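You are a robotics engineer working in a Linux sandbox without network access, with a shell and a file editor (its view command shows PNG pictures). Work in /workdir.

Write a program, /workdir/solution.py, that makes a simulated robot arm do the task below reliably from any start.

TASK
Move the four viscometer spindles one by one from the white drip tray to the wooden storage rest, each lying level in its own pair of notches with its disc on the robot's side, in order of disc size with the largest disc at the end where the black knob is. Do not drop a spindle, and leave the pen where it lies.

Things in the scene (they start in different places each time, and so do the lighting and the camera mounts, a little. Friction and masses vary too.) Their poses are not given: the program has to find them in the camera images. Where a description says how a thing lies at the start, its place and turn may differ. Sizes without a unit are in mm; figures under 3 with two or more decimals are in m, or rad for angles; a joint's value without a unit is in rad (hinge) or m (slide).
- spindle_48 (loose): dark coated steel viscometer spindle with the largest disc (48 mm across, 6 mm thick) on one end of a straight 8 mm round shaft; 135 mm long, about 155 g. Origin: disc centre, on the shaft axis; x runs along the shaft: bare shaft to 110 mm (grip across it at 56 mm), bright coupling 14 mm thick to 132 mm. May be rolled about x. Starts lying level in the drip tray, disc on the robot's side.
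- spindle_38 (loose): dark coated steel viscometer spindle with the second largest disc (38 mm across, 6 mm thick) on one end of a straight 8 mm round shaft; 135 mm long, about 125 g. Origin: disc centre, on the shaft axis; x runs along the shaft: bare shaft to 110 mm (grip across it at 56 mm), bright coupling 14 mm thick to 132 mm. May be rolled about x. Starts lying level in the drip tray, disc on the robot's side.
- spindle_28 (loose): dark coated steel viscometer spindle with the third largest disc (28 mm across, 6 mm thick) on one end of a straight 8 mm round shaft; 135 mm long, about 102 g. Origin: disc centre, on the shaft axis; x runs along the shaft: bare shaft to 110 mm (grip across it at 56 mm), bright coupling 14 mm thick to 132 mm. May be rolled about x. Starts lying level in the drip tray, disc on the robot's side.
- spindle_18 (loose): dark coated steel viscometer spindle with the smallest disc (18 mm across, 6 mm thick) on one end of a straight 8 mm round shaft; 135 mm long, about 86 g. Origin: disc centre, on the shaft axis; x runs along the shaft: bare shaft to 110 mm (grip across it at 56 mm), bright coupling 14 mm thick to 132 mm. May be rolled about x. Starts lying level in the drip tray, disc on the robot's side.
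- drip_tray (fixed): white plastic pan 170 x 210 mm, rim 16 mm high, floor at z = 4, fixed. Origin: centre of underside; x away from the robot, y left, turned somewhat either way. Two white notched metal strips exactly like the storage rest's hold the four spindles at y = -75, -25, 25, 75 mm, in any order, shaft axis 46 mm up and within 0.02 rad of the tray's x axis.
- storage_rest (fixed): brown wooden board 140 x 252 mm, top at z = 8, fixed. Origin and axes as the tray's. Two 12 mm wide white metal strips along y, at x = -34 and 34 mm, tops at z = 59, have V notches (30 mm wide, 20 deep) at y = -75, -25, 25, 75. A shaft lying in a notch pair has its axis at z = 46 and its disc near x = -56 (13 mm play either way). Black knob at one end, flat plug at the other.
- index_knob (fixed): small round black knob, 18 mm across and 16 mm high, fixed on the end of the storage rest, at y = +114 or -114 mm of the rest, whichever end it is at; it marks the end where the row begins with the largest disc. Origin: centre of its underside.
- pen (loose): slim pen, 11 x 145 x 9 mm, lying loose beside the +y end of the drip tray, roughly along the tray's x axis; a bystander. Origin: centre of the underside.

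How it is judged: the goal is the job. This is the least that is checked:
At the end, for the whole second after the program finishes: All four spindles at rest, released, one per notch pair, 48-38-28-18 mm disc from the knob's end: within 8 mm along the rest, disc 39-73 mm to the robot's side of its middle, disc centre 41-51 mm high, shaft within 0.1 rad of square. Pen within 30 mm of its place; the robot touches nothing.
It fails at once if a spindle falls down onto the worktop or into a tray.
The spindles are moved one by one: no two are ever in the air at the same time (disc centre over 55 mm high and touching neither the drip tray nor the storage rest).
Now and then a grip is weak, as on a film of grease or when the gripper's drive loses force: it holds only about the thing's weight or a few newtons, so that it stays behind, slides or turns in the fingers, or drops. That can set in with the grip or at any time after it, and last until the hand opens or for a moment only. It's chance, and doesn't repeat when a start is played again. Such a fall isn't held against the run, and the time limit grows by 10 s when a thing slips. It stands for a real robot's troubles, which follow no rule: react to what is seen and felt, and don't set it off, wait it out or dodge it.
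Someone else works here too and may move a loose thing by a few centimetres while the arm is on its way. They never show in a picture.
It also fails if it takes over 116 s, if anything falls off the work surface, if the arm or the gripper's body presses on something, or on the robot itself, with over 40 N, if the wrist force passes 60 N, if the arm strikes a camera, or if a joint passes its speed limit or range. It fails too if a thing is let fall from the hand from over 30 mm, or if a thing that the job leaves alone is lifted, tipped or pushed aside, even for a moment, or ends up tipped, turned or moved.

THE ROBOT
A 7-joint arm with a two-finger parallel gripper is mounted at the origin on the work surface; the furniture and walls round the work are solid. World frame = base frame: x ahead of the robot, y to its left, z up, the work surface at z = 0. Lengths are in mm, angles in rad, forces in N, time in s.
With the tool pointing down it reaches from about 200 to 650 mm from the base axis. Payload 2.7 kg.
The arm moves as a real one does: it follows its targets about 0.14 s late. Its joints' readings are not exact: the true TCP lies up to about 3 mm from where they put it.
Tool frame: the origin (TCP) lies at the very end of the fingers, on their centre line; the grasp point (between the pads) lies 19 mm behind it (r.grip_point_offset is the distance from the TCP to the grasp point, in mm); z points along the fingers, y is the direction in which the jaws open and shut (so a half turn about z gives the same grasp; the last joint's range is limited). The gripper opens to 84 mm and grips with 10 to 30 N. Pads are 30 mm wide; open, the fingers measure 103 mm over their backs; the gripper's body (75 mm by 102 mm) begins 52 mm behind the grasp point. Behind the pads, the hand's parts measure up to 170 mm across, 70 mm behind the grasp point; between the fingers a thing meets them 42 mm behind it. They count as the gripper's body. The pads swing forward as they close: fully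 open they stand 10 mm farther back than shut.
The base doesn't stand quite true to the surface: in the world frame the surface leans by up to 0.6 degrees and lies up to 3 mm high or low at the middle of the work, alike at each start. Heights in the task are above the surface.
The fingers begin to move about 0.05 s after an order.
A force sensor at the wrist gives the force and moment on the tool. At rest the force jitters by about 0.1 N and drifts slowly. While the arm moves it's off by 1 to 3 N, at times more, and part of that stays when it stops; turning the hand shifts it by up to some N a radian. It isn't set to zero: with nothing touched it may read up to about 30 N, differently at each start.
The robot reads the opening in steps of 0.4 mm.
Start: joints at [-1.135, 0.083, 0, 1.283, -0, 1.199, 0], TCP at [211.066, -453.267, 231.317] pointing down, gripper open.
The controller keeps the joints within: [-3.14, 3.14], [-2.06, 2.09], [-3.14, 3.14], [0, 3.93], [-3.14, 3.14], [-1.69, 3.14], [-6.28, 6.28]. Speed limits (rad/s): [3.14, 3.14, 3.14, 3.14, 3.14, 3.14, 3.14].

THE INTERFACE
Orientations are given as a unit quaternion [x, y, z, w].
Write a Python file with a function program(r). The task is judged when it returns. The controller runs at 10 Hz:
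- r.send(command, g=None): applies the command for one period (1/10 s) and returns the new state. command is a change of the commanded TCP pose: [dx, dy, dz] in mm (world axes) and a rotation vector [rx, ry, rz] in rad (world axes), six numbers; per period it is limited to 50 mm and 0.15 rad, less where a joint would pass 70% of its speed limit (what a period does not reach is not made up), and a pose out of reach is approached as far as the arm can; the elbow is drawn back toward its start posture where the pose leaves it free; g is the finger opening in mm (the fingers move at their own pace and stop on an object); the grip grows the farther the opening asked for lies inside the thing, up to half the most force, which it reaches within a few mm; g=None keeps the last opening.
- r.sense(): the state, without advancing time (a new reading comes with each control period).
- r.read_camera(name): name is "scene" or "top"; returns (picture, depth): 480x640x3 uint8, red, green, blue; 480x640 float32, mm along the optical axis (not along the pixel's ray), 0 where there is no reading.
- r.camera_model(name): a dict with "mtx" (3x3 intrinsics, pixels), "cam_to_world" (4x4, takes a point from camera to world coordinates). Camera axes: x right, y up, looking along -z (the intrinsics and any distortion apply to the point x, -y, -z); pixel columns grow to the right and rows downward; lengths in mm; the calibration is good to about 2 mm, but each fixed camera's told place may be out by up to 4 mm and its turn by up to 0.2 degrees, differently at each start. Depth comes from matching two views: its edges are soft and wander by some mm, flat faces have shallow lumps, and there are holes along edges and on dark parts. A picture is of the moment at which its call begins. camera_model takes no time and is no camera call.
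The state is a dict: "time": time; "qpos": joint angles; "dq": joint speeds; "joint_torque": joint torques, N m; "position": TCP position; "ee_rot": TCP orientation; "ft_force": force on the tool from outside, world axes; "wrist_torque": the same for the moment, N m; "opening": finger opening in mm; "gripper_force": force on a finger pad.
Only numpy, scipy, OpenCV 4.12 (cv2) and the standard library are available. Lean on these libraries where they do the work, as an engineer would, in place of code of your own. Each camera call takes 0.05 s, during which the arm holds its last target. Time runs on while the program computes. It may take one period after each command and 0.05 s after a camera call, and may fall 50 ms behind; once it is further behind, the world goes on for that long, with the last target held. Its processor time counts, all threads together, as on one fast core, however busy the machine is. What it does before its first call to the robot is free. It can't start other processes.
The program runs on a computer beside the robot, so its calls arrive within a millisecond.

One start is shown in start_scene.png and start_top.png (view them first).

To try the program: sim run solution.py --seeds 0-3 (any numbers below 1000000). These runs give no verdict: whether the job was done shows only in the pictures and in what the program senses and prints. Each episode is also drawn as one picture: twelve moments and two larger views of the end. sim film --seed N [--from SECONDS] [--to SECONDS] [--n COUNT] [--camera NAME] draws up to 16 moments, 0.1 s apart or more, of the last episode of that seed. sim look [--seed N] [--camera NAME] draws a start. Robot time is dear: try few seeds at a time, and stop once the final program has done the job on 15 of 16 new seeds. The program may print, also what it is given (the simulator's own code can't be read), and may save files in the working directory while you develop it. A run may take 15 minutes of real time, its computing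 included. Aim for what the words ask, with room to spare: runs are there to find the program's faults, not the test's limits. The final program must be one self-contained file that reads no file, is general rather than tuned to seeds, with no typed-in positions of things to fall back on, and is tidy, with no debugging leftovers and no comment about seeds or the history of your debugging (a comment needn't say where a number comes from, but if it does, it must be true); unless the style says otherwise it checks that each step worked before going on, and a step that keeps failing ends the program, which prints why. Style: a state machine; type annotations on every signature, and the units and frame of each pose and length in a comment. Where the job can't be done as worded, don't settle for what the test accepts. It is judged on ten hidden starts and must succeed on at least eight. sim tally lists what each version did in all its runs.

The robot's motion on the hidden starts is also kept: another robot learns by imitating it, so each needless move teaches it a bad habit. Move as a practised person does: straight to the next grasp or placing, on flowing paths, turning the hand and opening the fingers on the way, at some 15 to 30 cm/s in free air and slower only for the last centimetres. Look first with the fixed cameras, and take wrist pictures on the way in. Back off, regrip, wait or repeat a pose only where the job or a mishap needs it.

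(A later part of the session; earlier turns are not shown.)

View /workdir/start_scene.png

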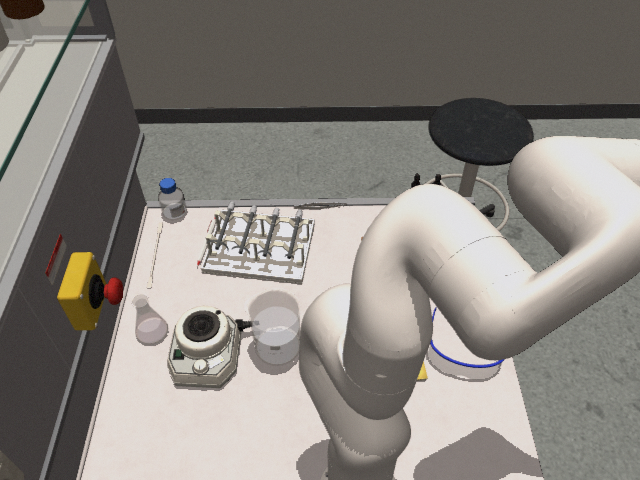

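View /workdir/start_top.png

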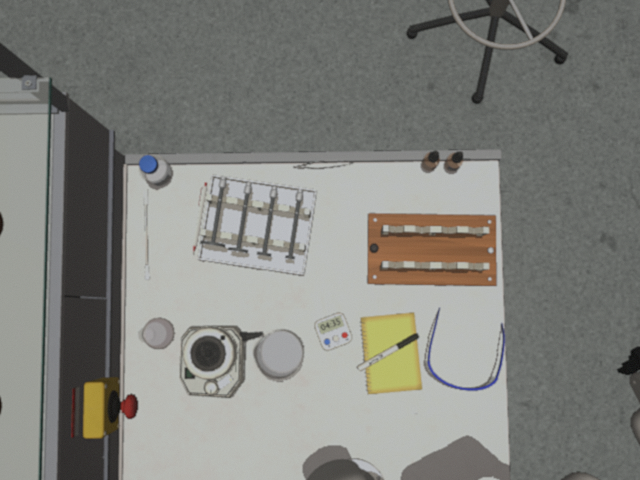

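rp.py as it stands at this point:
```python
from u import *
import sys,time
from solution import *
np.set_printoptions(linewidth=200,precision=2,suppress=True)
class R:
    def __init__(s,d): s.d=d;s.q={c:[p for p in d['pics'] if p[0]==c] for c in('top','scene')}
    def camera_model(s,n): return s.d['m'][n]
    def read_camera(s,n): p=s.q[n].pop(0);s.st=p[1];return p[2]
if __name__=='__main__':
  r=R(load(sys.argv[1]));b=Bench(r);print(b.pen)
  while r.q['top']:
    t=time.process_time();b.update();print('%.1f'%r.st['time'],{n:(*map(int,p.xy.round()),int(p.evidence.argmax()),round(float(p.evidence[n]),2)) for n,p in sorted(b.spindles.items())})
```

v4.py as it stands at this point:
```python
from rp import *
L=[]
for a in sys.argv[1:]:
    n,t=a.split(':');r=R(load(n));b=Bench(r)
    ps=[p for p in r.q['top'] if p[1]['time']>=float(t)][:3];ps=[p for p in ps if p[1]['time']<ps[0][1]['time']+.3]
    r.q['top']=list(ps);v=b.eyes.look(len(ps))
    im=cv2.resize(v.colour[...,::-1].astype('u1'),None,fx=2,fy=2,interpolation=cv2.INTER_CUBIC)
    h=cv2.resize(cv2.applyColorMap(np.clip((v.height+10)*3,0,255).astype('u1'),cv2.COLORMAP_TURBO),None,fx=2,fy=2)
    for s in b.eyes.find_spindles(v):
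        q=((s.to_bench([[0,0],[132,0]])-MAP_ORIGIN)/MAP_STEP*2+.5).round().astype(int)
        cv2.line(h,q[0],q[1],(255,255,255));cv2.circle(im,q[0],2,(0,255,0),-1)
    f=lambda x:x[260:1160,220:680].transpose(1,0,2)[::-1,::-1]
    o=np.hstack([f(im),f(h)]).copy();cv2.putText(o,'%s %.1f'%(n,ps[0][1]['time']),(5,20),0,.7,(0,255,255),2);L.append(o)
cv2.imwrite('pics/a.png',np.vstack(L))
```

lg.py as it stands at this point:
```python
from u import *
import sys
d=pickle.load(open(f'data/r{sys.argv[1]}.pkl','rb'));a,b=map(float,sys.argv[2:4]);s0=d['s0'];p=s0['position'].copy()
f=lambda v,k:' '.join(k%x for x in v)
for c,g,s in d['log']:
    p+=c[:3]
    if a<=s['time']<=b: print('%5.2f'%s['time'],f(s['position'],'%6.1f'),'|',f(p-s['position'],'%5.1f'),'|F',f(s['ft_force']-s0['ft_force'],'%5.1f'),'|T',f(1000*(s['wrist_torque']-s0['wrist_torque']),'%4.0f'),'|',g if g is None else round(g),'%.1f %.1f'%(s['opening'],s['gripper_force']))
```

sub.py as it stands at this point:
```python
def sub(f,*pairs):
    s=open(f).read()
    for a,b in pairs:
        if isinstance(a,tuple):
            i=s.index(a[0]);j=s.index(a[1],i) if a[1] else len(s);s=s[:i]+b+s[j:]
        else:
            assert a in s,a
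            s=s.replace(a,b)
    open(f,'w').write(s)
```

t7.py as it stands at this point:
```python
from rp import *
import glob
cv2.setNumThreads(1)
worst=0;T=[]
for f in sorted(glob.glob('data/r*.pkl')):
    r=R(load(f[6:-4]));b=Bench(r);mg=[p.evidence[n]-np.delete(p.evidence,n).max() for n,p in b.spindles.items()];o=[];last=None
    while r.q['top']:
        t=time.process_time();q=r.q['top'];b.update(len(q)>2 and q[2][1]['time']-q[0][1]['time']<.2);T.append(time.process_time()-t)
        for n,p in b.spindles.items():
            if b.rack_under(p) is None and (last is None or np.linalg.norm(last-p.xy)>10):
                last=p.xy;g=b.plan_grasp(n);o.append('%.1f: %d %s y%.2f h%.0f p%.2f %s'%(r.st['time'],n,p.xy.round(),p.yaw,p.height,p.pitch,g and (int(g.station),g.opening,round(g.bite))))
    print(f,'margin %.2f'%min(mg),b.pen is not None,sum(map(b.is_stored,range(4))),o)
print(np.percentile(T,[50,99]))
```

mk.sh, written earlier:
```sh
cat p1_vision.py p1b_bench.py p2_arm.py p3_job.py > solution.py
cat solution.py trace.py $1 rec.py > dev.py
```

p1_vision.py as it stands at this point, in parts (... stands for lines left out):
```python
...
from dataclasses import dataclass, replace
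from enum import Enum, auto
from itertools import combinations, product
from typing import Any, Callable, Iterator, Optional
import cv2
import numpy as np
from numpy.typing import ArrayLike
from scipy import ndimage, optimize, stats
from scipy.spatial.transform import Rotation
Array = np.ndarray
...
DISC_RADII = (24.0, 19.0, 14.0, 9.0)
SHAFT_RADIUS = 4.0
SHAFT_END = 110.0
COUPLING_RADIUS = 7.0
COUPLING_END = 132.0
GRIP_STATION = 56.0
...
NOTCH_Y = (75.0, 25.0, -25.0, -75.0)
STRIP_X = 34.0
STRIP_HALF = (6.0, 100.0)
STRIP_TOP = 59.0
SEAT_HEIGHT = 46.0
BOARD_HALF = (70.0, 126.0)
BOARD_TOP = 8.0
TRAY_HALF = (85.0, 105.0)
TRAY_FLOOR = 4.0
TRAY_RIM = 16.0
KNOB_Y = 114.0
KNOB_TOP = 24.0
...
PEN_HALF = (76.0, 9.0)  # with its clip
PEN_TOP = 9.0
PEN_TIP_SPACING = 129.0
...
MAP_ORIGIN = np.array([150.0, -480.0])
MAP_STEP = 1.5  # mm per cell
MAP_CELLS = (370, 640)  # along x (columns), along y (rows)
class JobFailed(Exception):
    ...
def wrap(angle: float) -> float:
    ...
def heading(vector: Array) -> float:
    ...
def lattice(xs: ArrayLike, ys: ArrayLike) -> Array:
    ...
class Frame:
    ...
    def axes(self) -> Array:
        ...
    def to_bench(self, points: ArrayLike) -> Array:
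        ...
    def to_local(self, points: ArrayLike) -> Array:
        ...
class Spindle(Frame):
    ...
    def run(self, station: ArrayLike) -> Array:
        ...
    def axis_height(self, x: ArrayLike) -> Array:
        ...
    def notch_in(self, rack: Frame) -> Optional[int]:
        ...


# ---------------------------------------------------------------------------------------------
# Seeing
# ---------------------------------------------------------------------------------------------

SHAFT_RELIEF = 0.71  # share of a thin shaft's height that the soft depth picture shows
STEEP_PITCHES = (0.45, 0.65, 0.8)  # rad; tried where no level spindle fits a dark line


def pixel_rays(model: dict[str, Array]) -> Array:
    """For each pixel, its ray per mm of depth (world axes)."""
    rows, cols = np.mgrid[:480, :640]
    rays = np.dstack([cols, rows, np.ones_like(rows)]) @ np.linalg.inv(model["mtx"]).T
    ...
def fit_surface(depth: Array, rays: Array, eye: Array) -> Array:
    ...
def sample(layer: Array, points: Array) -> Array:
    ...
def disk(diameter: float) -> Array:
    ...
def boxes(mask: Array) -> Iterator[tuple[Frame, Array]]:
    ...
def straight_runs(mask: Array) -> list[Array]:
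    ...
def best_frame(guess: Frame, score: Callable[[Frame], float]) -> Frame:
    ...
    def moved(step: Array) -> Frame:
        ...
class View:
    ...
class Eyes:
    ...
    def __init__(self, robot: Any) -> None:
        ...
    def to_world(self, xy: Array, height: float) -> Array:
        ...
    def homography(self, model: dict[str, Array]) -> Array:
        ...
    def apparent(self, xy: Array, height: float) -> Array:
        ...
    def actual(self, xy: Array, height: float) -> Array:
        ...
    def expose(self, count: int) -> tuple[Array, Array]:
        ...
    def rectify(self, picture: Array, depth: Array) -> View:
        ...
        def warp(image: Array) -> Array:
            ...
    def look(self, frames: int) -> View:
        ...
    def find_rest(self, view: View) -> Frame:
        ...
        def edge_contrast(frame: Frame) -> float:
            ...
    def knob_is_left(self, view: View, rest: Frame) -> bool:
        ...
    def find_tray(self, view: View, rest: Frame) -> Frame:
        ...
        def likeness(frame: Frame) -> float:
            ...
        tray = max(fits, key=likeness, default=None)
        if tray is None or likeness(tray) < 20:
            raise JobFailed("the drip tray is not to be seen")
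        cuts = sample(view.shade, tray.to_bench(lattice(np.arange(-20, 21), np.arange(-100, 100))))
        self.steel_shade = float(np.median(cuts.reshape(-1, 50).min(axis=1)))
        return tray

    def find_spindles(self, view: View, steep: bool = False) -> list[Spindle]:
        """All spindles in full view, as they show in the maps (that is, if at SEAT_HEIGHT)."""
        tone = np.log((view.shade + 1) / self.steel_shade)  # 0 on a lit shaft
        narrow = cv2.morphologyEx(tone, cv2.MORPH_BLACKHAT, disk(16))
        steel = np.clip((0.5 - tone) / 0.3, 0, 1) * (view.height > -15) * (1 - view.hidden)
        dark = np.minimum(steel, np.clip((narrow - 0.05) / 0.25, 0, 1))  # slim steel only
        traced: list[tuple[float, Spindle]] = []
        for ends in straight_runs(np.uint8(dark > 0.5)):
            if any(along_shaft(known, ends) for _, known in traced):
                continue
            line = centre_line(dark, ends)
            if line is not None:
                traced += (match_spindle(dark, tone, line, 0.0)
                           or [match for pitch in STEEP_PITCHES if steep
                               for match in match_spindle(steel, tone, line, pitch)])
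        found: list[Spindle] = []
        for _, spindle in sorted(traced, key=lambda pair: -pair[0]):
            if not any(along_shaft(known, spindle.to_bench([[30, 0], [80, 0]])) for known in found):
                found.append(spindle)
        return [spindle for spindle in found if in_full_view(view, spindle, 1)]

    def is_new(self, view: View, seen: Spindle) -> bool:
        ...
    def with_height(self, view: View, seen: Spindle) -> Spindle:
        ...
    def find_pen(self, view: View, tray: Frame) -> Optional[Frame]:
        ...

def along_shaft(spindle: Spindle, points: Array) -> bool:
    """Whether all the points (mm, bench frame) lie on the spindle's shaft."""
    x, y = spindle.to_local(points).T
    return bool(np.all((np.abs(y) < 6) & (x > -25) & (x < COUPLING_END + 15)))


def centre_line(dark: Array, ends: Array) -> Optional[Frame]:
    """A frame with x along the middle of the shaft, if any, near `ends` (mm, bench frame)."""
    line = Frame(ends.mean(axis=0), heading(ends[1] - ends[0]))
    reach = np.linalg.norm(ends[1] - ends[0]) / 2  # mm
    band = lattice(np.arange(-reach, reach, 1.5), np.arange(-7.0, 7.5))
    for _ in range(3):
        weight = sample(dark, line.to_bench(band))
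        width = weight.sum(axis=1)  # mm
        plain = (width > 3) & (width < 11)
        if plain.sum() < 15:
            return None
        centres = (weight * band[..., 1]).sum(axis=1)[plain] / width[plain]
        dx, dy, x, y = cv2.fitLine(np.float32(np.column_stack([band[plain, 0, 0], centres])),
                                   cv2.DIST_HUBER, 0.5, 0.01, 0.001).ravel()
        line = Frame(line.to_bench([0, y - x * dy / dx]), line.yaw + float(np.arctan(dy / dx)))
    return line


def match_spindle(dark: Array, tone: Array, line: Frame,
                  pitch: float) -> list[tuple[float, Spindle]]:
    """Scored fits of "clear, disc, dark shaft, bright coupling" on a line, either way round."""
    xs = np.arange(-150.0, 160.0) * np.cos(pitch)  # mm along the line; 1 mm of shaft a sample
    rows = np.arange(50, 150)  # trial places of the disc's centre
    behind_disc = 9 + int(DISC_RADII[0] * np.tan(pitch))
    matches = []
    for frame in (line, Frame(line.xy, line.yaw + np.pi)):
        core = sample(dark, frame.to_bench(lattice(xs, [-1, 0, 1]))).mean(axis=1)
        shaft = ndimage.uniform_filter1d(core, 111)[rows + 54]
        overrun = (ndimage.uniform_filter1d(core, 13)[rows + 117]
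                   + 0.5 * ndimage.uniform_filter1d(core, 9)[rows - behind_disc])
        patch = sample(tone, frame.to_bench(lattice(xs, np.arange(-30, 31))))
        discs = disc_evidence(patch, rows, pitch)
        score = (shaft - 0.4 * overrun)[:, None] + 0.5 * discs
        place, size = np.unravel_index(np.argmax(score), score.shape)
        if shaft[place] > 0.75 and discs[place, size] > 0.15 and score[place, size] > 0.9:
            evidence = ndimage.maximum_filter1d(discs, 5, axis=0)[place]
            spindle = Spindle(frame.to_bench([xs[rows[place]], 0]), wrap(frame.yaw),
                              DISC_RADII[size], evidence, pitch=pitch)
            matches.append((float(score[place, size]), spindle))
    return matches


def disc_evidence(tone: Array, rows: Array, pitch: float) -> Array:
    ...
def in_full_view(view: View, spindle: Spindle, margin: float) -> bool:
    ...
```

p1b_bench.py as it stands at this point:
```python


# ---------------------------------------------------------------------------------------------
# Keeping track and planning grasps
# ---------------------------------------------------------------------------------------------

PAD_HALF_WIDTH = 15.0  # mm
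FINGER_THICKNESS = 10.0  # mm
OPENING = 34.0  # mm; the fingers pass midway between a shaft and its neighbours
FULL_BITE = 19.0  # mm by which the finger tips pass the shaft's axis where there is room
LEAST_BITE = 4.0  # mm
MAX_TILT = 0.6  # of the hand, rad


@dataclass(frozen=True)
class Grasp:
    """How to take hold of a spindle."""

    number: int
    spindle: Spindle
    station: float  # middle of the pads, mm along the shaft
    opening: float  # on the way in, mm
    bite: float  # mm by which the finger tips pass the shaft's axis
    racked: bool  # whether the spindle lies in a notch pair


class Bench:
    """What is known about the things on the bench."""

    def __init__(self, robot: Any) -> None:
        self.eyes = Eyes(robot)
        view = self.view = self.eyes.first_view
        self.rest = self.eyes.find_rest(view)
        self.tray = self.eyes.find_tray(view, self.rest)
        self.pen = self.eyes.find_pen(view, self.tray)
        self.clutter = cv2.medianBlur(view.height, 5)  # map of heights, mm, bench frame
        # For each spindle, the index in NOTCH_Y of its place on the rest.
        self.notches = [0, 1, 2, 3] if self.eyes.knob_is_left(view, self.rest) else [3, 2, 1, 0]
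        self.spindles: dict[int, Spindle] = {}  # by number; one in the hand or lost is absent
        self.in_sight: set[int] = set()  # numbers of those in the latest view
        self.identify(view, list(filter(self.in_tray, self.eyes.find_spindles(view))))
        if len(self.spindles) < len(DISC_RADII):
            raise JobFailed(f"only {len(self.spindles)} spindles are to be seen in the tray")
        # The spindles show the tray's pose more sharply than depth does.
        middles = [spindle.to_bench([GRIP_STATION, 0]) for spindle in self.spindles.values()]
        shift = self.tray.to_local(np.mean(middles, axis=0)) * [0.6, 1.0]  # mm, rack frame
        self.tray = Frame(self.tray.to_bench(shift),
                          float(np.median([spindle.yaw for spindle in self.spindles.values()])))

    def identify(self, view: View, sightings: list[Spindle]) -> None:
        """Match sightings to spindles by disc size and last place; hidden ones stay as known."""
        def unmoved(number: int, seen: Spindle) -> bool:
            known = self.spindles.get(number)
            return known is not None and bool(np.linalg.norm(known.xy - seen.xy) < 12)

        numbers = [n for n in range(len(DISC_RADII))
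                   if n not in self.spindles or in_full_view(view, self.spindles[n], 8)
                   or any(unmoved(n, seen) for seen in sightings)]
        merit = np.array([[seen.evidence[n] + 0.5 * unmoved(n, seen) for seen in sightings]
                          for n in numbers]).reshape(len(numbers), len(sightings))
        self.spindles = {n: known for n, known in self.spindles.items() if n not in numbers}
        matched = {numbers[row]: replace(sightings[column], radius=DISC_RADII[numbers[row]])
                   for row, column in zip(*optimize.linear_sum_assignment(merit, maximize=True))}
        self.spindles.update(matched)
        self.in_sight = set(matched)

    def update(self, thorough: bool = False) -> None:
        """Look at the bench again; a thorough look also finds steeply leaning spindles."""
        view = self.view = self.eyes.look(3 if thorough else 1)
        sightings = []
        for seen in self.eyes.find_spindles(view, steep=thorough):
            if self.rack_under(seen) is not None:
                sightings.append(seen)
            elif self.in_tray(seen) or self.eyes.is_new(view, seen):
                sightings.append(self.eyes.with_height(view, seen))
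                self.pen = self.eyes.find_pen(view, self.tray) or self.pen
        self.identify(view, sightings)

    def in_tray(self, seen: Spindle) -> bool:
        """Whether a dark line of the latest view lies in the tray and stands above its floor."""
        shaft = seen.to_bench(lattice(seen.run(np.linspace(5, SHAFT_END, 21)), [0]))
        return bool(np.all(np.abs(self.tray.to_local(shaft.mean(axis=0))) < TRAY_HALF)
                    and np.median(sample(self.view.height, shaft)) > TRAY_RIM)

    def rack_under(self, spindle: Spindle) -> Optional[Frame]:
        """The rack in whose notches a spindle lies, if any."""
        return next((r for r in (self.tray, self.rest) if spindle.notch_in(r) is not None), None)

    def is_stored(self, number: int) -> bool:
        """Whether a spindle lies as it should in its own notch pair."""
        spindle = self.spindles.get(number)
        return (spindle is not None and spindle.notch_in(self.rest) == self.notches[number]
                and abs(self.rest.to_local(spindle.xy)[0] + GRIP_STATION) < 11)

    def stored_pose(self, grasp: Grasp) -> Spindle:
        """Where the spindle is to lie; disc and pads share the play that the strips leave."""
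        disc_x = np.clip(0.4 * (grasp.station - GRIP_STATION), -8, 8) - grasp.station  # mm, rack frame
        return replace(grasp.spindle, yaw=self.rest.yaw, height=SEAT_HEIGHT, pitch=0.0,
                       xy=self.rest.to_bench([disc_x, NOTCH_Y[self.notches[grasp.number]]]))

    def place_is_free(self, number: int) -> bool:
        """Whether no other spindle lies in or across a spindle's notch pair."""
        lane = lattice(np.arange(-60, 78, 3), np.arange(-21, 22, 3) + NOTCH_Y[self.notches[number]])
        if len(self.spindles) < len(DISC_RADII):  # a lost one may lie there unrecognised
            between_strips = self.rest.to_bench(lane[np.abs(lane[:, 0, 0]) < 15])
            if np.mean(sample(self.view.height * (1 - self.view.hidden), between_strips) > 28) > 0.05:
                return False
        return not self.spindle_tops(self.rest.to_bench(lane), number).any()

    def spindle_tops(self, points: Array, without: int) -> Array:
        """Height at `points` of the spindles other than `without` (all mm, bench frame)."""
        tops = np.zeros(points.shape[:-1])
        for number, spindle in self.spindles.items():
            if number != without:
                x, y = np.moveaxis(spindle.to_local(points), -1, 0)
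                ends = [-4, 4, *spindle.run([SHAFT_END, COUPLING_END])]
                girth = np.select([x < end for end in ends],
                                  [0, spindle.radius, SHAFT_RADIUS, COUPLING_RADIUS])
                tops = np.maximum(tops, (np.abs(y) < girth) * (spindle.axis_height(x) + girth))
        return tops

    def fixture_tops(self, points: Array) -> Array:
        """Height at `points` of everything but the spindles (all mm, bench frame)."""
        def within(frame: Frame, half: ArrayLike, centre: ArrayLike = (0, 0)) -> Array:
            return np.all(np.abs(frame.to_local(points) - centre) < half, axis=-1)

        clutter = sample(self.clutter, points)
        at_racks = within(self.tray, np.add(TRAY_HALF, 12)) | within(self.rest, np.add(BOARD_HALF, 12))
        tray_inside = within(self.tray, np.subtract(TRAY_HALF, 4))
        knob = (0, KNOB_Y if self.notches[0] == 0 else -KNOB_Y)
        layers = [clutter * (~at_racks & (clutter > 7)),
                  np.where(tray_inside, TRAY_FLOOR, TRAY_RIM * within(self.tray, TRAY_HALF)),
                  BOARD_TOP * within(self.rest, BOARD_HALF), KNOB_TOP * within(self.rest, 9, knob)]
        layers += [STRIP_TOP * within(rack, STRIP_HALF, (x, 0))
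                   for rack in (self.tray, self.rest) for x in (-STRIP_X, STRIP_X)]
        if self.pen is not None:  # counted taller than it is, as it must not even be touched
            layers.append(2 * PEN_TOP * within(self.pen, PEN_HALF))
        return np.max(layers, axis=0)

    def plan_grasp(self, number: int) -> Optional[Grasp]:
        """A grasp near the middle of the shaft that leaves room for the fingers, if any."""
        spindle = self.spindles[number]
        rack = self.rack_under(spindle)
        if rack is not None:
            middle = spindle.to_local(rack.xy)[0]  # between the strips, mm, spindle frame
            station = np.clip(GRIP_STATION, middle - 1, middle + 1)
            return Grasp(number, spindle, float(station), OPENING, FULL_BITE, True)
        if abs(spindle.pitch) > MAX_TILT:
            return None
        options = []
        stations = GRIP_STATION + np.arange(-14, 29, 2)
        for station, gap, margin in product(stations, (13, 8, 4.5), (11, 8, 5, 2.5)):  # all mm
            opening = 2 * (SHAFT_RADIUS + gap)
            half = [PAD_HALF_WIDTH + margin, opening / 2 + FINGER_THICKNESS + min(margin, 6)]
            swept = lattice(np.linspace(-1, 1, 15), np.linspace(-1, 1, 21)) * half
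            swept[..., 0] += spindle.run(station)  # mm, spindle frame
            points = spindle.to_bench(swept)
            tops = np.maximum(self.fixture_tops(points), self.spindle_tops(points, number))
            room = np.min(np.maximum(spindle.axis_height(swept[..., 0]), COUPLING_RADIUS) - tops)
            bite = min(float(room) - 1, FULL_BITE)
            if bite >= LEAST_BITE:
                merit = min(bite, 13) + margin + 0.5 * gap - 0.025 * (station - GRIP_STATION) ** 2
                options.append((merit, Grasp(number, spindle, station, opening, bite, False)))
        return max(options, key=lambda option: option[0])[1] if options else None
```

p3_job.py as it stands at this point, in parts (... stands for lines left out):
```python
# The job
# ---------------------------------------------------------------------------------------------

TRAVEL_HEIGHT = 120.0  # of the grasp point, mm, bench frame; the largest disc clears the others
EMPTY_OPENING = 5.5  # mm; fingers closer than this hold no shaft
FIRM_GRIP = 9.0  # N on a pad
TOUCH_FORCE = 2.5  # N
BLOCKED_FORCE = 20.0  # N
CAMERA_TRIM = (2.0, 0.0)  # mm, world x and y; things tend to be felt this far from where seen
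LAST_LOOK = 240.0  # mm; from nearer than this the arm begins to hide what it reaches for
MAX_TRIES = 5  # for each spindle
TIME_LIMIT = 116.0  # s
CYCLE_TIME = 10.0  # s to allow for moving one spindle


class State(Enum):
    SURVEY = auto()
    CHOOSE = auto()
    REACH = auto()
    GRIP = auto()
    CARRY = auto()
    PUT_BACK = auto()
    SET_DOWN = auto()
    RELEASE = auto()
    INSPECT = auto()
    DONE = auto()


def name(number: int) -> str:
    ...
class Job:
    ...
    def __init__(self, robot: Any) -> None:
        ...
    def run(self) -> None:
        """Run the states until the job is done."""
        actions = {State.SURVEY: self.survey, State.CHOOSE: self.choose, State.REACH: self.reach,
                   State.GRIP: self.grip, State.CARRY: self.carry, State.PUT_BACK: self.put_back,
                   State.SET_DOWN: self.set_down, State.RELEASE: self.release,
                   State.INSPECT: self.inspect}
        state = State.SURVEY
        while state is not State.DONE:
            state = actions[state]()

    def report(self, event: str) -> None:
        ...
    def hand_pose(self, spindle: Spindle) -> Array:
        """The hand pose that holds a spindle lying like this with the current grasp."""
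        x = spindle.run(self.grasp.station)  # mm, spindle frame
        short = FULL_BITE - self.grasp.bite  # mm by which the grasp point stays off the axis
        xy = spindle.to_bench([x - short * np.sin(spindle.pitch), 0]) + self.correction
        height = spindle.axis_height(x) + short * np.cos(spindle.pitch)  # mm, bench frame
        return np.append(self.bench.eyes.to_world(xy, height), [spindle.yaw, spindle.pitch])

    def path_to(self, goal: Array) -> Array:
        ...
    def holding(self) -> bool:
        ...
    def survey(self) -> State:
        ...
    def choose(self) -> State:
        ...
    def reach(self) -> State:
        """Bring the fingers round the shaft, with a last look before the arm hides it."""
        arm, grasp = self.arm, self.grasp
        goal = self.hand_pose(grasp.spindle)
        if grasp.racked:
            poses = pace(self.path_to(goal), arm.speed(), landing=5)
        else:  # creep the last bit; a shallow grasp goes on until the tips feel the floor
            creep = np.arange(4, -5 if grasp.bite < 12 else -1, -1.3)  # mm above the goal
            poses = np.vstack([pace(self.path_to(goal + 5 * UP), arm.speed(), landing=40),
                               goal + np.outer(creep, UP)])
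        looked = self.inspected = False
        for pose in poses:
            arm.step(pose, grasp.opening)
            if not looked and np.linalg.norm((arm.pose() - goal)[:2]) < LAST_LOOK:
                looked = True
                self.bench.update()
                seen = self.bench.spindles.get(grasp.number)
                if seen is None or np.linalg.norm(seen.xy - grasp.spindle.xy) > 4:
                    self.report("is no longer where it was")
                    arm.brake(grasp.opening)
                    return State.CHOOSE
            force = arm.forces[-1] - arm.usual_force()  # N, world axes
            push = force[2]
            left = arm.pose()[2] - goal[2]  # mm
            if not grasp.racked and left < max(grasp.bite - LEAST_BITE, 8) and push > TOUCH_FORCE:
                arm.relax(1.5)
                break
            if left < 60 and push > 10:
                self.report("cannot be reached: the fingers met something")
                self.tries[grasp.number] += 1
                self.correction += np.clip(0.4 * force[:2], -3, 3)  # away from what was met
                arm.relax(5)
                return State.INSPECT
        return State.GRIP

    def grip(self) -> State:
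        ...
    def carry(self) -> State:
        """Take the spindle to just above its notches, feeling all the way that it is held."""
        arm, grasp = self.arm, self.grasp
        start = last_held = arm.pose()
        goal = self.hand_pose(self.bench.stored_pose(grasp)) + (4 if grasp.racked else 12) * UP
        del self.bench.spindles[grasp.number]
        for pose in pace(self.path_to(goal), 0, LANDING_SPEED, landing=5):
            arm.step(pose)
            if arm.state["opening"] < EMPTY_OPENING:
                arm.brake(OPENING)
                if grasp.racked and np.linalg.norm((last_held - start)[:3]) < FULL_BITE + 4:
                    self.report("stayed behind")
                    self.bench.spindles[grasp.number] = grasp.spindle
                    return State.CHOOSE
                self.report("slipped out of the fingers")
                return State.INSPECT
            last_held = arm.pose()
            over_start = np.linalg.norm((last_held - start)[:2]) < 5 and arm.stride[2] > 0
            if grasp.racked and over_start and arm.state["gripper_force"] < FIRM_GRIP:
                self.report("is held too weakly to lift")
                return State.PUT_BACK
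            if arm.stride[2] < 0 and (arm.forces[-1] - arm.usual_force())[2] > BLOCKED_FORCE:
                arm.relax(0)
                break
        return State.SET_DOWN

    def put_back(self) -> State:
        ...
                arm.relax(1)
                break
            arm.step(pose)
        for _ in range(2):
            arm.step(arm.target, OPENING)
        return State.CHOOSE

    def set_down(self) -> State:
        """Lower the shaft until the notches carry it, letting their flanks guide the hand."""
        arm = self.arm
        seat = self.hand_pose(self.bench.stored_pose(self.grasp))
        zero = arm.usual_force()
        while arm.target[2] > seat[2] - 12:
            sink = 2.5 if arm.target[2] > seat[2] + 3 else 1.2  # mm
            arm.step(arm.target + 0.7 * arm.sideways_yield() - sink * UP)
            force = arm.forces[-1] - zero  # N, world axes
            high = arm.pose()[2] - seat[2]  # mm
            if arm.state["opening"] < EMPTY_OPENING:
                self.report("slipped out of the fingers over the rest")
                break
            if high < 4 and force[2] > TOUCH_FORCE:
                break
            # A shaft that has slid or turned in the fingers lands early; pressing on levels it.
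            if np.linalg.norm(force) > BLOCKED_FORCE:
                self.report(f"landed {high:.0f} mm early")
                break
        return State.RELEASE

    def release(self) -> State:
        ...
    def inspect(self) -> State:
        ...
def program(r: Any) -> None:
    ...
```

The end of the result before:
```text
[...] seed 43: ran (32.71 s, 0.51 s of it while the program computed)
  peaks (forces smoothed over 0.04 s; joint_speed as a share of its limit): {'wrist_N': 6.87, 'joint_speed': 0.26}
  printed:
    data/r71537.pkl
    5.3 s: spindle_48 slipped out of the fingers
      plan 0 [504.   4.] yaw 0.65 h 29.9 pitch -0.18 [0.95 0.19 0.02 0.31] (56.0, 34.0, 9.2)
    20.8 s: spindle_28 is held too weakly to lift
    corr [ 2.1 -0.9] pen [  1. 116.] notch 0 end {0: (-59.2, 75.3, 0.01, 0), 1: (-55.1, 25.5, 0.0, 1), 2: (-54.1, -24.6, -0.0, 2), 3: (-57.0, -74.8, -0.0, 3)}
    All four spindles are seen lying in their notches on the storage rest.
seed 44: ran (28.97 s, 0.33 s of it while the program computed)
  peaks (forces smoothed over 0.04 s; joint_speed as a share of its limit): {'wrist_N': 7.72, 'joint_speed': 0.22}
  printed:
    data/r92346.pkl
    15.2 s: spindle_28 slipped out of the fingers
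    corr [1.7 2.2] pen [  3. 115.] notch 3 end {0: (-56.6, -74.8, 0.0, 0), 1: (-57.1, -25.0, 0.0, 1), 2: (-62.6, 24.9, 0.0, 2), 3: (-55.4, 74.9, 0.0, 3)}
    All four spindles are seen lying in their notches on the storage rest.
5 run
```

```bash
cd /workdir; cat > t12.py <<'E'
from rp import *
r=R(load('28294'));e=Eyes(r);v=e.first_view;rest=e.find_rest(v);tray=e.find_tray(v,rest);print(tray,e.steel_shade)
for s in e.find_spindles(v): print(tray.to_local(s.xy),s.yaw,s.evidence)
for y in NOTCH_Y:
    print(y,sample(v.shade,tray.to_bench(lattice(np.arange(-66,80,4),np.arange(-4,5)+y))).min(1).astype(int))
    print('   ',sample(v.shade,tray.to_bench(lattice([0],np.arange(-14,15)+y))).astype(int))
E
python3 t12.py; sed -i 's/b=Bench(r)$/b=Bench.__new__(Bench);b.eyes=e=Eyes(r);e.find_tray(e.first_view,e.find_rest(e.first_view))/' v4.py; python3 v4.py 28294:0 510:5.6 510:12 99604:19.5; python3 lg.py 99604 14.5 23.2 | awk 'NR%2==0' | cut -c1-100
```

View /workdir/pics/a.png

```text
Frame(xy=array([451.36, 192.78]), yaw=np.float64(0.09388515593296097)) 63.232208251953125
[-54.93  72.6 ] 0.09275016247066903 [-0.54  1.33  0.41  0.25]
[-59.41  20.91] 0.11011219016766338 [-1.58 -1.03 -0.96  1.2 ]
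[-59.51 -28.62] 0.10570499251717846 [1.21 0.6  0.22 0.12]
75.0 [222 181  94  60  57  55  56  52  55  54  59  61  59  61  63  58  57  55  56  62  61  59  58  60  86  71  58  57  56  58  71 119 132 132 124 118 151]
    [[148 126 111 104 109 117 129 128 120 103  80  64  54  68  93 127 161 190 213 220 223 221 221 221 221 221 220 216 197]]
25.0 [129  86  57  54  55  61  59  60  58  60  59  60  59  57  56  58  59  60  61  60  59  61  64  84  65  61  64  66  64  87 131 135 133 130 141 130 187]
    [[218 202 178 148 127 112 102  93  83  70  63  61  63  73  90 116 149 183 206 217 223 223 222 221 221 221 221 220 220]]
-25.0 [124  94  62  61  64  64  61  63  64  63  65  62  63  63  66  67  66  63  64  67  68  67  68  92  75  69  67  67  68  87 130 130 133 124 136 136 184]
    [[210 192 166 141 121 108 102  94  84  76  69  64  64  71  88 123 158 190 211 222 224 223 222 222 222 222 221 221 221]]
-75.0 [220 211 122  83  75  74  76  78  79  78  77  79  80  81  79  79  82  84  85  84  85  86  88  88  88  98  90  89  90  90  89 111 142 143 141 134 146]
    [[220 220 218 206 188 162 137 117 103  92  84  83  84  88 102 123 148 178 201 215 219 221 221 220 220 219 220 220 220]]
14.61  513.5  322.3   36.2 |   0.0   0.1   0.0 |F   0.6  -0.6  -0.0 |T   58  -10 -142 | 0 13.2 0.1
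14.81  513.2  324.3   36.9 |   0.0  -0.2  -0.7 |F   0.3   2.7  -0.1 |T  535   15 -102 | 0 7.0 14.6
15.01  512.8  323.9   39.8 |   0.4   0.2  12.0 |F   0.6  -0.3  -2.8 |T   94 -128 -138 | None 7.0 14.
15.21  511.9  323.1   65.1 |  -2.2   0.5  29.3 |F  -1.1   1.5  -0.9 |T   92   31 -131 | None 7.0 14.
15.41  503.8  322.0  103.1 | -13.4  -1.4  13.3 |F   2.0   0.5  -1.0 |T  116  -50 -116 | None 7.0 14.
15.61  480.8  318.9  114.0 | -16.1  -2.1  -7.8 |F  -0.2  -1.0  -0.4 |T  104 -136 -135 | None 7.0 14.
15.81  461.9  317.0   93.2 |  -6.3  -1.4 -27.2 |F  -1.1   2.0   0.9 |T   96 -191 -123 | None 7.0 14.
16.01  455.7  315.5   54.4 |  -0.1   0.2 -14.7 |F   0.4   0.5  -3.3 |T   80 -246 -134 | None 7.0 14.
16.21  454.8  315.0   36.3 |   0.8   0.3  -3.2 |F   0.1  -0.8  -2.0 |T   93 -234 -109 | None 7.0 14.
16.41  455.6  316.4   31.7 |   0.0  -1.0  -3.6 |F  -0.6   2.7   2.5 |T  581 -279  -28 | None 7.0 14.
16.61  455.8  317.8   27.7 |  -0.3  -0.9  -3.4 |F  -1.8   2.3   7.0 |T  494  -75 -171 | None 7.0 15.
16.81  456.8  318.1   26.6 |  -0.4   0.0   0.7 |F   0.1   0.2   0.4 |T   91 -160 -123 | 34 12.8 0.0
17.06  456.3  318.1   27.7 |   0.1   0.0   3.8 |F   0.2  -0.2  -0.3 |T  100 -153 -112 | 34 34.0 0.0
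17.31  455.7  317.7   41.3 |   0.5   0.4  22.8 |F  -0.9  -0.2  -1.5 |T   90 -152 -127 | 34 34.0 0.0
17.51  455.5  317.9   77.4 |  -2.3  -0.7  18.2 |F   0.4   1.1  -0.7 |T   93 -168 -122 | 34 34.0 0.0
17.71  451.8  317.1   93.8 |  -4.1  -1.6 -11.5 |F  -0.2  -0.9   1.3 |T   90 -149 -130 | 34 34.0 0.0
17.91  448.2  316.0   67.5 |  -1.5  -0.9 -26.2 |F   0.2  -0.7   1.0 |T   87 -141 -122 | 34 34.0 0.0
18.11  446.2  314.8   33.8 |   0.4   0.3  -8.4 |F  -0.3   0.1  -1.0 |T   90 -154 -123 | 34 34.0 0.0
18.31  446.2  314.9   24.1 |   0.4   0.3  -0.6 |F   0.1  -0.1  -0.1 |T   84 -150 -122 | 0 28.2 0.0
18.51  446.4  315.0   23.3 |   0.2   0.0   0.2 |F  -0.2  -0.2  -0.2 |T   83 -113 -114 | 0 11.7 14.7
18.71  446.4  315.0   23.4 |   0.2   0.0   0.2 |F  -0.3  -0.1  -0.2 |T   95 -112 -117 | 0 11.7 14.7
18.91  446.4  315.0   23.4 |   0.2   0.0   0.2 |F  -0.2  -0.0  -0.1 |T   95 -117 -136 | 0 11.7 14.7
19.11  446.4  315.0   23.4 |   0.2   0.0   0.2 |F  -0.1   0.0  -0.1 |T   92 -114 -129 | 0 11.7 14.7
19.31  446.6  315.0   23.5 |   0.0  -0.0   0.0 |F   0.1  -0.1   0.2 |T   77 -154 -134 | 34 32.6 0.0
19.51  446.2  314.7   27.7 |   0.5   0.3  13.2 |F   0.5  -0.3  -0.1 |T   90 -151 -131 | None 34.0 0.
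19.71  445.3  312.3   56.4 |  -2.5  -9.7  27.3 |F   1.1  -0.9  -1.2 |T  124 -164 -110 | None 34.0 0.
19.91  438.5  287.5   94.2 |  -9.5 -30.0  13.1 |F  -0.0  -0.5   1.5 |T  125 -165 -133 | None 34.0 0.
20.11  424.1  238.7  110.5 | -11.0 -33.2   4.5 |F   0.8  -2.1   0.2 |T   76 -138 -118 | None 34.0 0.
20.31  407.9  186.2  118.1 | -10.9 -32.9   4.3 |F   0.6   0.5   1.3 |T   90 -144 -115 | None 34.0 0.
20.51  392.1  134.7  125.3 |  -9.3 -27.9   3.7 |F   0.8  -0.2   0.1 |T   73 -149 -117 | None 34.0 0.
20.71  381.0   99.2  130.2 |  -3.2  -8.9   1.1 |F   0.1   1.0   0.8 |T   39 -134 -134 | None 34.0 0.
21.19  377.9   90.8  131.3 |   0.2   3.5  -0.2 |F   0.4  -0.2  -0.1 |T   65 -145 -123 | 34 34.0 0.0
21.44  379.4  104.1  130.8 |   1.2  21.0  -0.9 |F   1.1  -1.0  -0.4 |T   45 -157 -129 | 34 34.0 0.0
21.64  383.1  142.9  129.2 |   1.7  31.9  -1.2 |F   1.7   0.3   0.2 |T   84  -91 -125 | 34 34.0 0.0
21.84  387.2  192.0  127.4 |   1.8  32.7  -1.1 |F   0.1   0.4  -0.6 |T   94  -19 -118 | 34 34.0 0.0
22.04  391.4  241.6  125.4 |   1.7  32.5  -3.7 |F  -2.3   0.7  -0.7 |T  101   18 -104 | 34 34.0 0.0
22.24  395.3  287.9  113.5 |   0.6  19.9 -19.5 |F   1.9   0.5   2.8 |T  136   73 -100 | 34 34.0 0.0
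22.44  396.2  309.8   81.8 |  -0.0   2.3 -17.0 |F   0.2   1.7   0.2 |T  131  113 -100 | 34 34.0 0.0
22.64  395.9  311.7   61.7 |   0.3   0.3  -5.3 |F  -0.0   0.4  -0.4 |T  107  105 -111 | 34 34.0 0.0
22.84  396.1  312.0   53.5 |   0.1   0.0  -4.8 |F   0.4   0.9   1.5 |T  101  113 -109 | 34 34.0 0.0
23.04  396.6  312.5   50.7 |  -0.1  -0.1   4.8 |F -18.2 -12.3  22.5 |T -1482 1044 -964 | None 34.0 1
```

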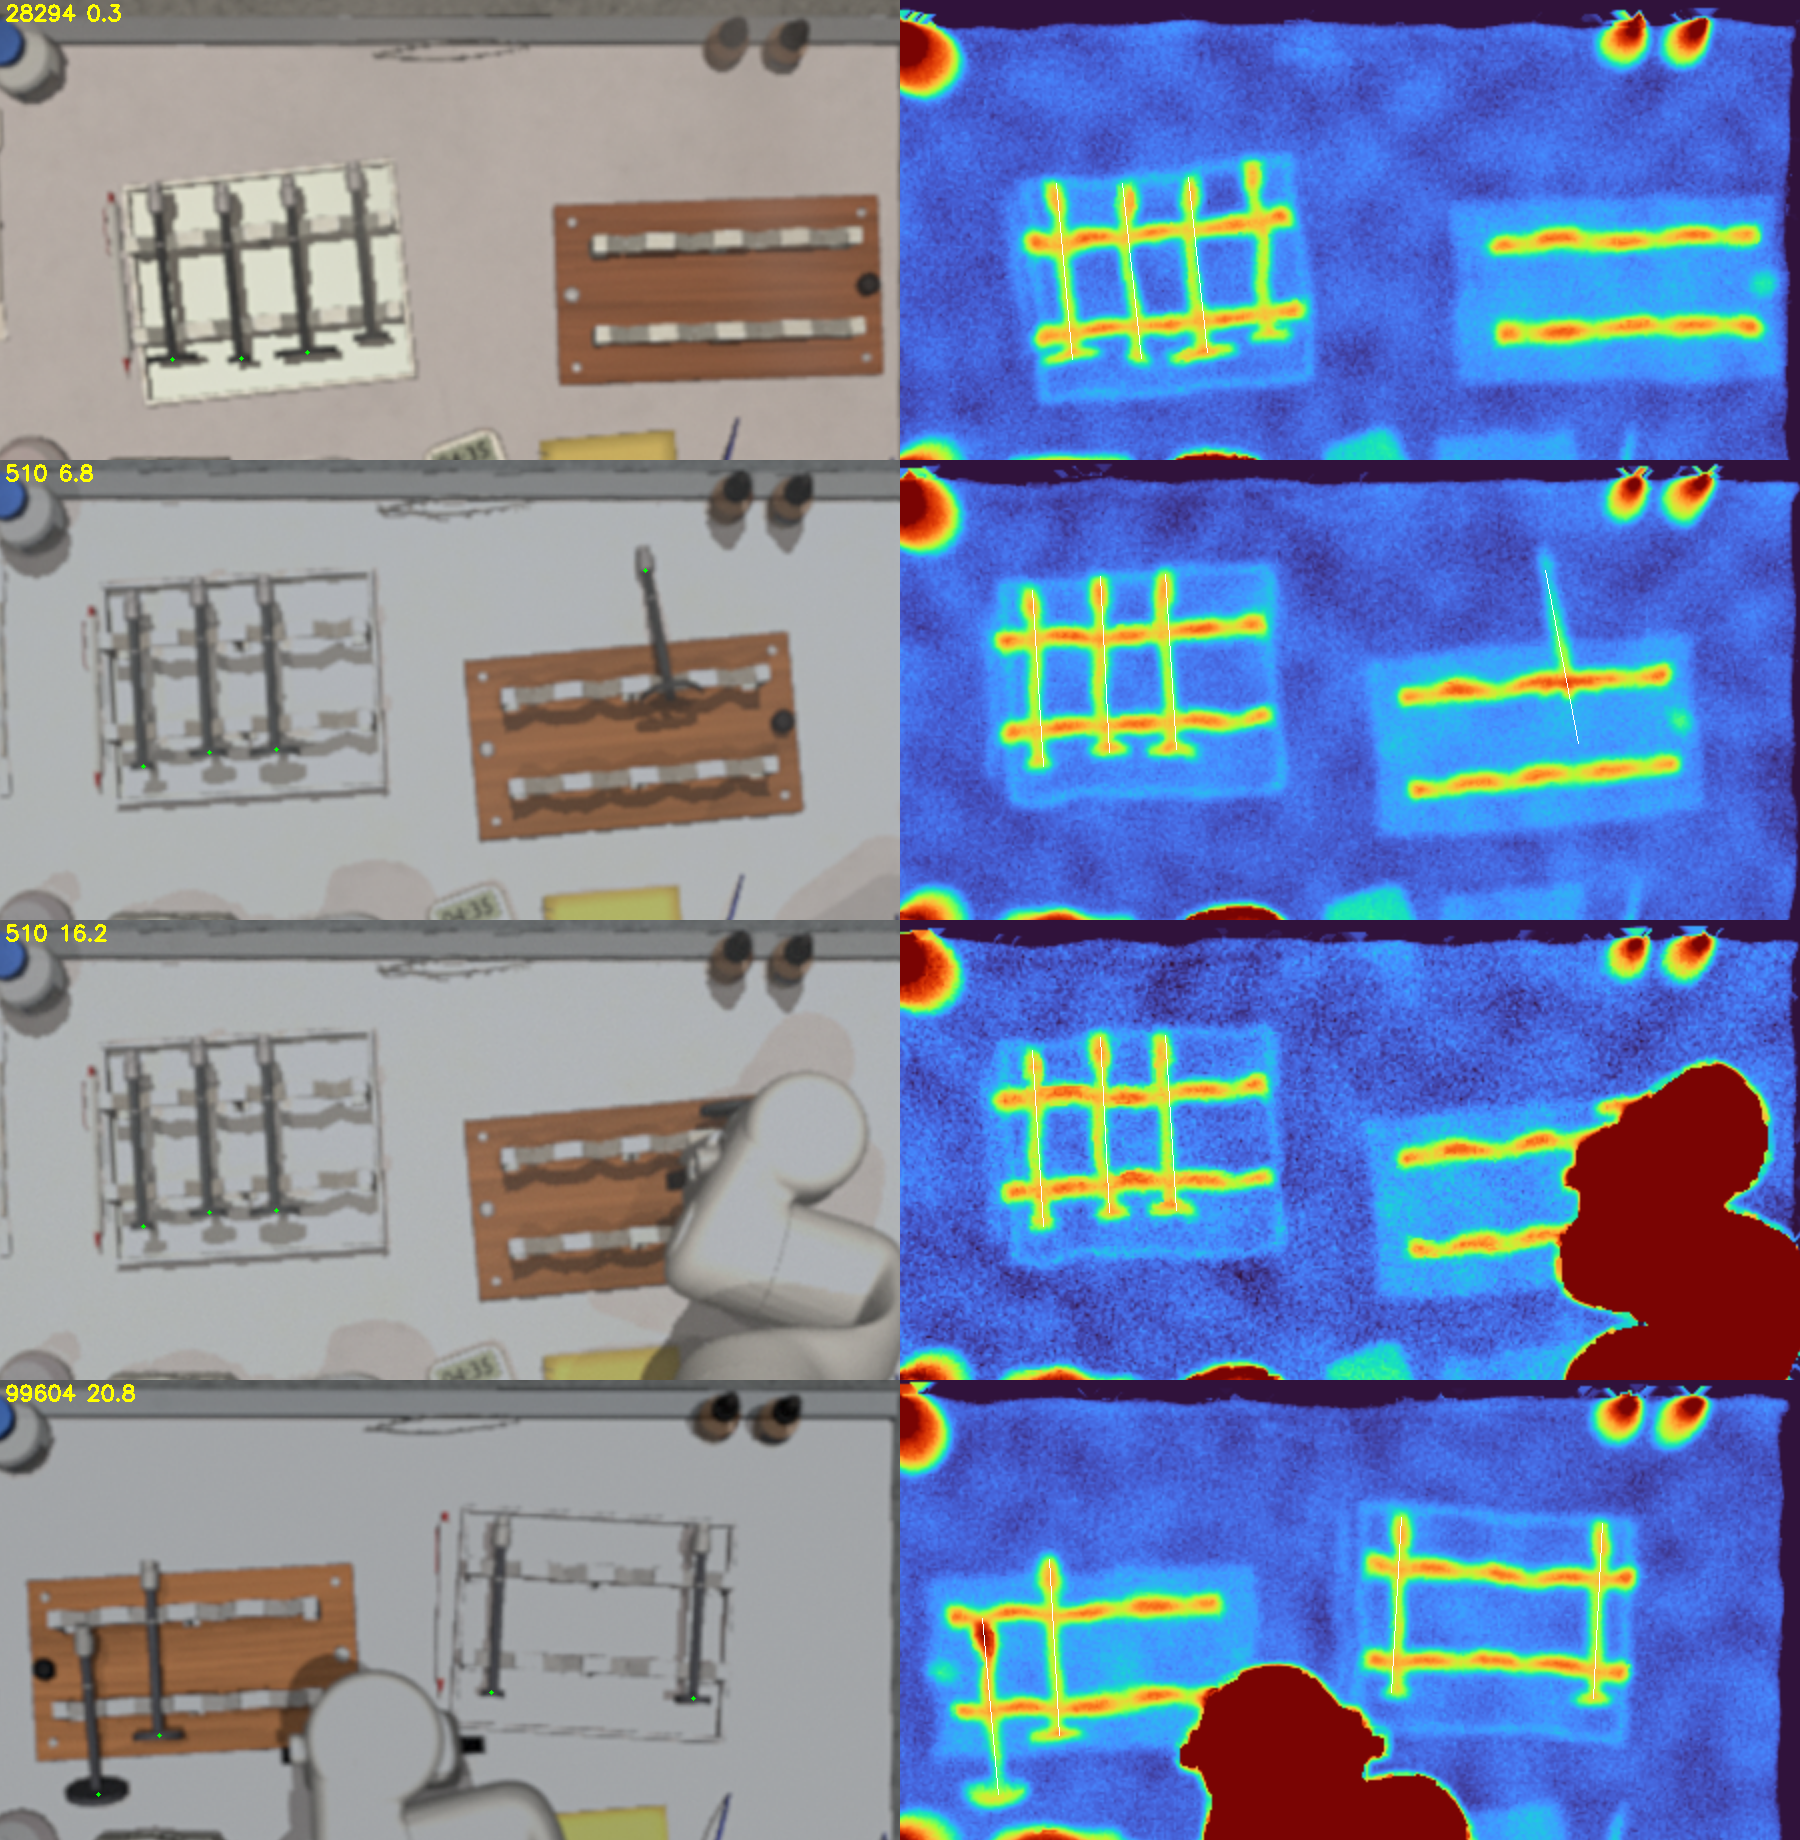

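```bash
cd /workdir; python3 - <<'E'
from sub import sub
sub('p1_vision.py',
(("    def find_spindles","        narrow = "),'''    def find_spindles(self, view: View, glare: float = 1.0, steep: bool = False) -> list[Spindle]:
        """Spindle shapes in full view, as they show in the maps (that is, if at SEAT_HEIGHT).

        `glare` is how many times brighter than usual a shaft may be.
        """
        tone = np.log((view.shade + 1) / (glare * self.steel_shade))  # 0 on a lit shaft
'''),
(("            if line is not None:","        found: list"),'''            if line is None:
                continue
            matches = match_spindle(dark, tone, line, 0.0)
            if steep and all(score < CLEAR_MATCH for score, _ in matches):
                for pitch in STEEP_PITCHES:
                    matches += match_spindle(steel, tone, line, pitch)
            traced += matches
'''),
("STEEP_PITCHES = (0.45, 0.65, 0.8)  # rad; tried where no level spindle fits a dark line","STEEP_PITCHES = (0.45, 0.65, 0.8)  # rad; tried where no level spindle clearly fits a dark line\nCLEAR_MATCH = 1.3  # score of match_spindle\nGLARES = (1.0, 1.3, 1.7)  # tried in turn while a spindle is missing"),
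("+ 0.5 * discs\n","+ 0.5 * discs - 0.1 * pitch\n"))
sub('p1b_bench.py',
("    racked: bool  # whether the spindle lies in a notch pair\n","    racked: bool  # whether the spindle lies in a notch pair\n    sag: float = 0.0  # by which the disc end has since swung down in the fingers, rad\n"),
("        self.identify(view, list(filter(self.in_tray, self.eyes.find_spindles(view))))\n",'''        self.search(lambda seen: seen if self.in_tray(seen)
                    and abs(seen.yaw - self.tray.yaw) < 0.1 else None)
'''),
("    def identify(self, view: View, sightings",'''    def search(self, confirm: Callable[[Spindle], Optional[Spindle]], steep: bool = False) -> None:
        """Find the spindles in the latest view; `confirm` gives a shape's true pose, or None."""
        before = self.spindles
        shapes: list[Spindle] = []
        sightings: list[Spindle] = []
        for glare in GLARES:
            for shape in self.eyes.find_spindles(self.view, glare, steep):
                if not any(same_shaft(shape, other) for other in shapes) and (seen := confirm(shape)):
                    shapes.append(shape)
                    sightings.append(seen)
            self.spindles = before
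            self.identify(sightings)
            if len(self.spindles) == len(DISC_RADII):
                break

    def identify(self, sightings'''),
("in_full_view(view, self.spindles[n], 8)","in_full_view(self.view, self.spindles[n], 8)"),
(("        view = self.view = self.eyes.look","    def rack_under"),'''        def confirm(seen: Spindle) -> Optional[Spindle]:
            if self.rack_under(seen) is not None and self.stands_high(seen):
                return seen
            if self.in_tray(seen) or self.eyes.is_new(self.view, seen):
                return self.eyes.with_height(self.view, seen)
            return None

        self.view = self.eyes.look(3 if thorough else 1)
        if thorough:
            self.pen = self.eyes.find_pen(self.view, self.tray) or self.pen
        self.search(confirm, steep=thorough)

    def stands_high(self, seen: Spindle) -> bool:
        """Whether a shape in the latest view is well above the racks' floors, unlike a shadow."""
        shaft = seen.to_bench(lattice(seen.run(np.linspace(5, SHAFT_END, 21)), [-3, 0, 3]))
        return bool(np.percentile(sample(self.view.height, shaft).max(axis=1), 30) > 22)

    def in_tray(self, seen: Spindle) -> bool:
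        """Whether a shape in the latest view is something lying on the tray's strips."""
        middle = self.tray.to_local(seen.to_bench([GRIP_STATION, 0]))  # mm, rack frame
        return bool(np.all(np.abs(middle) < TRAY_HALF)) and self.stands_high(seen)

'''),
("np.clip(0.4 * (grasp.station - GRIP_STATION), -8, 8) - grasp.station","0.4 * (grasp.station - GRIP_STATION) - grasp.station"),
("np.arange(-14, 29, 2)","np.arange(-14, 15, 2)"),
("            half = [PAD_HALF_WIDTH + margin, opening / 2 + FINGER_THICKNESS + min(margin, 6)]","            half = [PAD_HALF_WIDTH + abs(lean) + margin,\n                    opening / 2 + FINGER_THICKNESS + min(margin, 6)]"),
("+= spindle.run(station)","+= spindle.run(station) + lean"),
("        options = []\n","        options = []\n        lean = FULL_BITE / 2 * np.sin(spindle.pitch)  # mm; tilted finger tips reach farther\n"))
sub('p1_vision.py',
("along_shaft(known, spindle.to_bench([[30, 0], [80, 0]])) for known in found","same_shaft(spindle, known) for known in found"),
("def centre_line",'''def same_shaft(one: Spindle, other: Spindle) -> bool:
    """Whether two shapes were fitted to the same shaft."""
    return along_shaft(other, one.to_bench([[30, 0], [80, 0]]))


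def centre_line'''))
sub('p3_job.py',
("    SET_DOWN = auto()","    LEVEL = auto()\n    SET_DOWN = auto()"),
("State.SET_DOWN: self.set_down, State.RELEASE: self.release,\n                   State.INSPECT","State.LEVEL: self.level, State.SET_DOWN: self.set_down,\n                   State.RELEASE: self.release, State.INSPECT"),
("del self.bench.spindles[grasp.number]","self.bench.spindles.pop(grasp.number, None)"),
(("            if arm.stride[2] < 0 and","        return State.SET_DOWN"),'''            if arm.stride[2] < 0 and np.linalg.norm(arm.forces[-1] - arm.usual_force()) > BUMP_FORCE:
                arm.relax(0)
                disc_heavy = grasp.spindle.radius > 2 * COUPLING_RADIUS
                if disc_heavy and not grasp.sag and last_held[2] > goal[2] + 25:
                    self.report("hangs disc down in the fingers")
                    return State.LEVEL
                break
'''),
("push > 10:","push > BUMP_FORCE:"),
("BLOCKED_FORCE =","BUMP_FORCE = 10.0  # N\nBLOCKED_FORCE ="),
("MAX_TRIES =","SAG_TILT = 0.48  # rad; the most the fingers can tilt between the strips\nMAX_TRIES ="),
("        short = FULL_BITE","        pitch = spindle.pitch - self.grasp.sag\n        short = FULL_BITE"),
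("np.sin(spindle.pitch)","np.sin(pitch)"),("np.cos(spindle.pitch)","np.cos(pitch)"),("[spindle.yaw, spindle.pitch]","[spindle.yaw, pitch]"),
("    def set_down(",'''    def level(self) -> State:
        """Lift a hanging disc off the strip, to come down again with the hand tilted against it."""
        self.arm.relax(6)
        self.grasp = replace(self.grasp, sag=SAG_TILT, racked=False)
        return State.CARRY

    def set_down('''))
sub('trc.py',("        b=s.bench\n        print(","        b=getattr(s,'bench',None)\n        if b: print("))
E
sh mk.sh h_weak.py; cp dev.py dev_weak.py; sh mk.sh h_drop.py; cp dev.py dev_drop.py; export OPENBLAS_NUM_THREADS=1; python3 t7.py | grep -v 'margin 0.[5-9].*4 \[\]$'; time sim look --seed 200 --camera top; ls -t pics | head -3
```

```text
data/r23939.pkl margin 0.90 True 4 ['5.8: 0 [ 478. -179.] y1.43 h73 p-0.23 None', '12.0: 1 [315. 209.] y1.56 h37 p0.31 None']
data/r24204.pkl margin 0.76 True 3 ['5.1: 0 [306. 192.] y1.46 h19 p0.79 None']
data/r28294.pkl margin 0.61 True 0 []
data/r30195.pkl margin 0.56 True 4 ['24.1: 3 [412. -10.] y-0.12 h16 p-0.00 (68, 34.0, 7)']
data/r510.pkl margin 0.52 True 4 ['7.0: 0 [ 488. -111.] y0.14 h52 p-0.35 (56, 34.0, 19)', '8.2: 0 [583. -98.] y-3.00 h13 p0.38 (54, 34.0, 19)', '22.1: 1 [ 517. -158.] y-3.05 h53 p-0.09 (56, 34.0, 19)', '26.0: 0 [583. -98.] y-3.00 h13 p0.38 (56, 24.0, 19)', '26.0: 1 [ 517. -158.] y-3.05 h53 p-0.09 (56, 34.0, 19)']
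data/r54748.pkl margin 0.84 True 4 ['13.9: 1 [ 427. -120.] y0.36 h65 p-0.22 (46, 34.0, 19)']
data/r55547.pkl margin 0.34 True 4 []
data/r71537.pkl margin 0.81 True 4 ['6.8: 0 [504.   4.] y0.65 h30 p-0.18 (60, 34.0, 9)', '18.0: 1 [297. 182.] y1.26 h38 p0.30 None', '19.0: 0 [504.   4.] y0.66 h26 p-0.12 (58, 34.0, 9)']
data/r74366.pkl margin 0.90 True 3 []
data/r82224.pkl margin 0.87 True 4 ['17.8: 2 [519.  59.] y-0.61 h14 p-0.05 (54, 34.0, 9)']
data/r84471.pkl margin 0.69 True 3 ['6.8: 0 [460.  18.] y0.16 h28 p-0.16 (68, 34.0, 5)', '18.6: 1 [411. 264.] y-1.55 h34 p0.26 None']
data/r85455.pkl margin 0.97 True 4 ['21.4: 2 [313. 209.] y1.57 h64 p-0.15 None']
data/r95650.pkl margin 0.36 True 4 ['26.1: 3 [489. 311.] y-1.74 h21 p0.27 None']
data/r99604.pkl margin 0.85 True 3 ['7.7: 0 [429. 317.] y0.16 h32 p0.32 None', '20.9: 0 [353. 320.] y0.01 h25 p0.41 None']
[0.13 0.38]
picture: /workdir/pics/look_1.png
look_1.png
a.png
film_50_44.png

real	0m1.891s
user	0m0.022s
sys	0m0.011s
```

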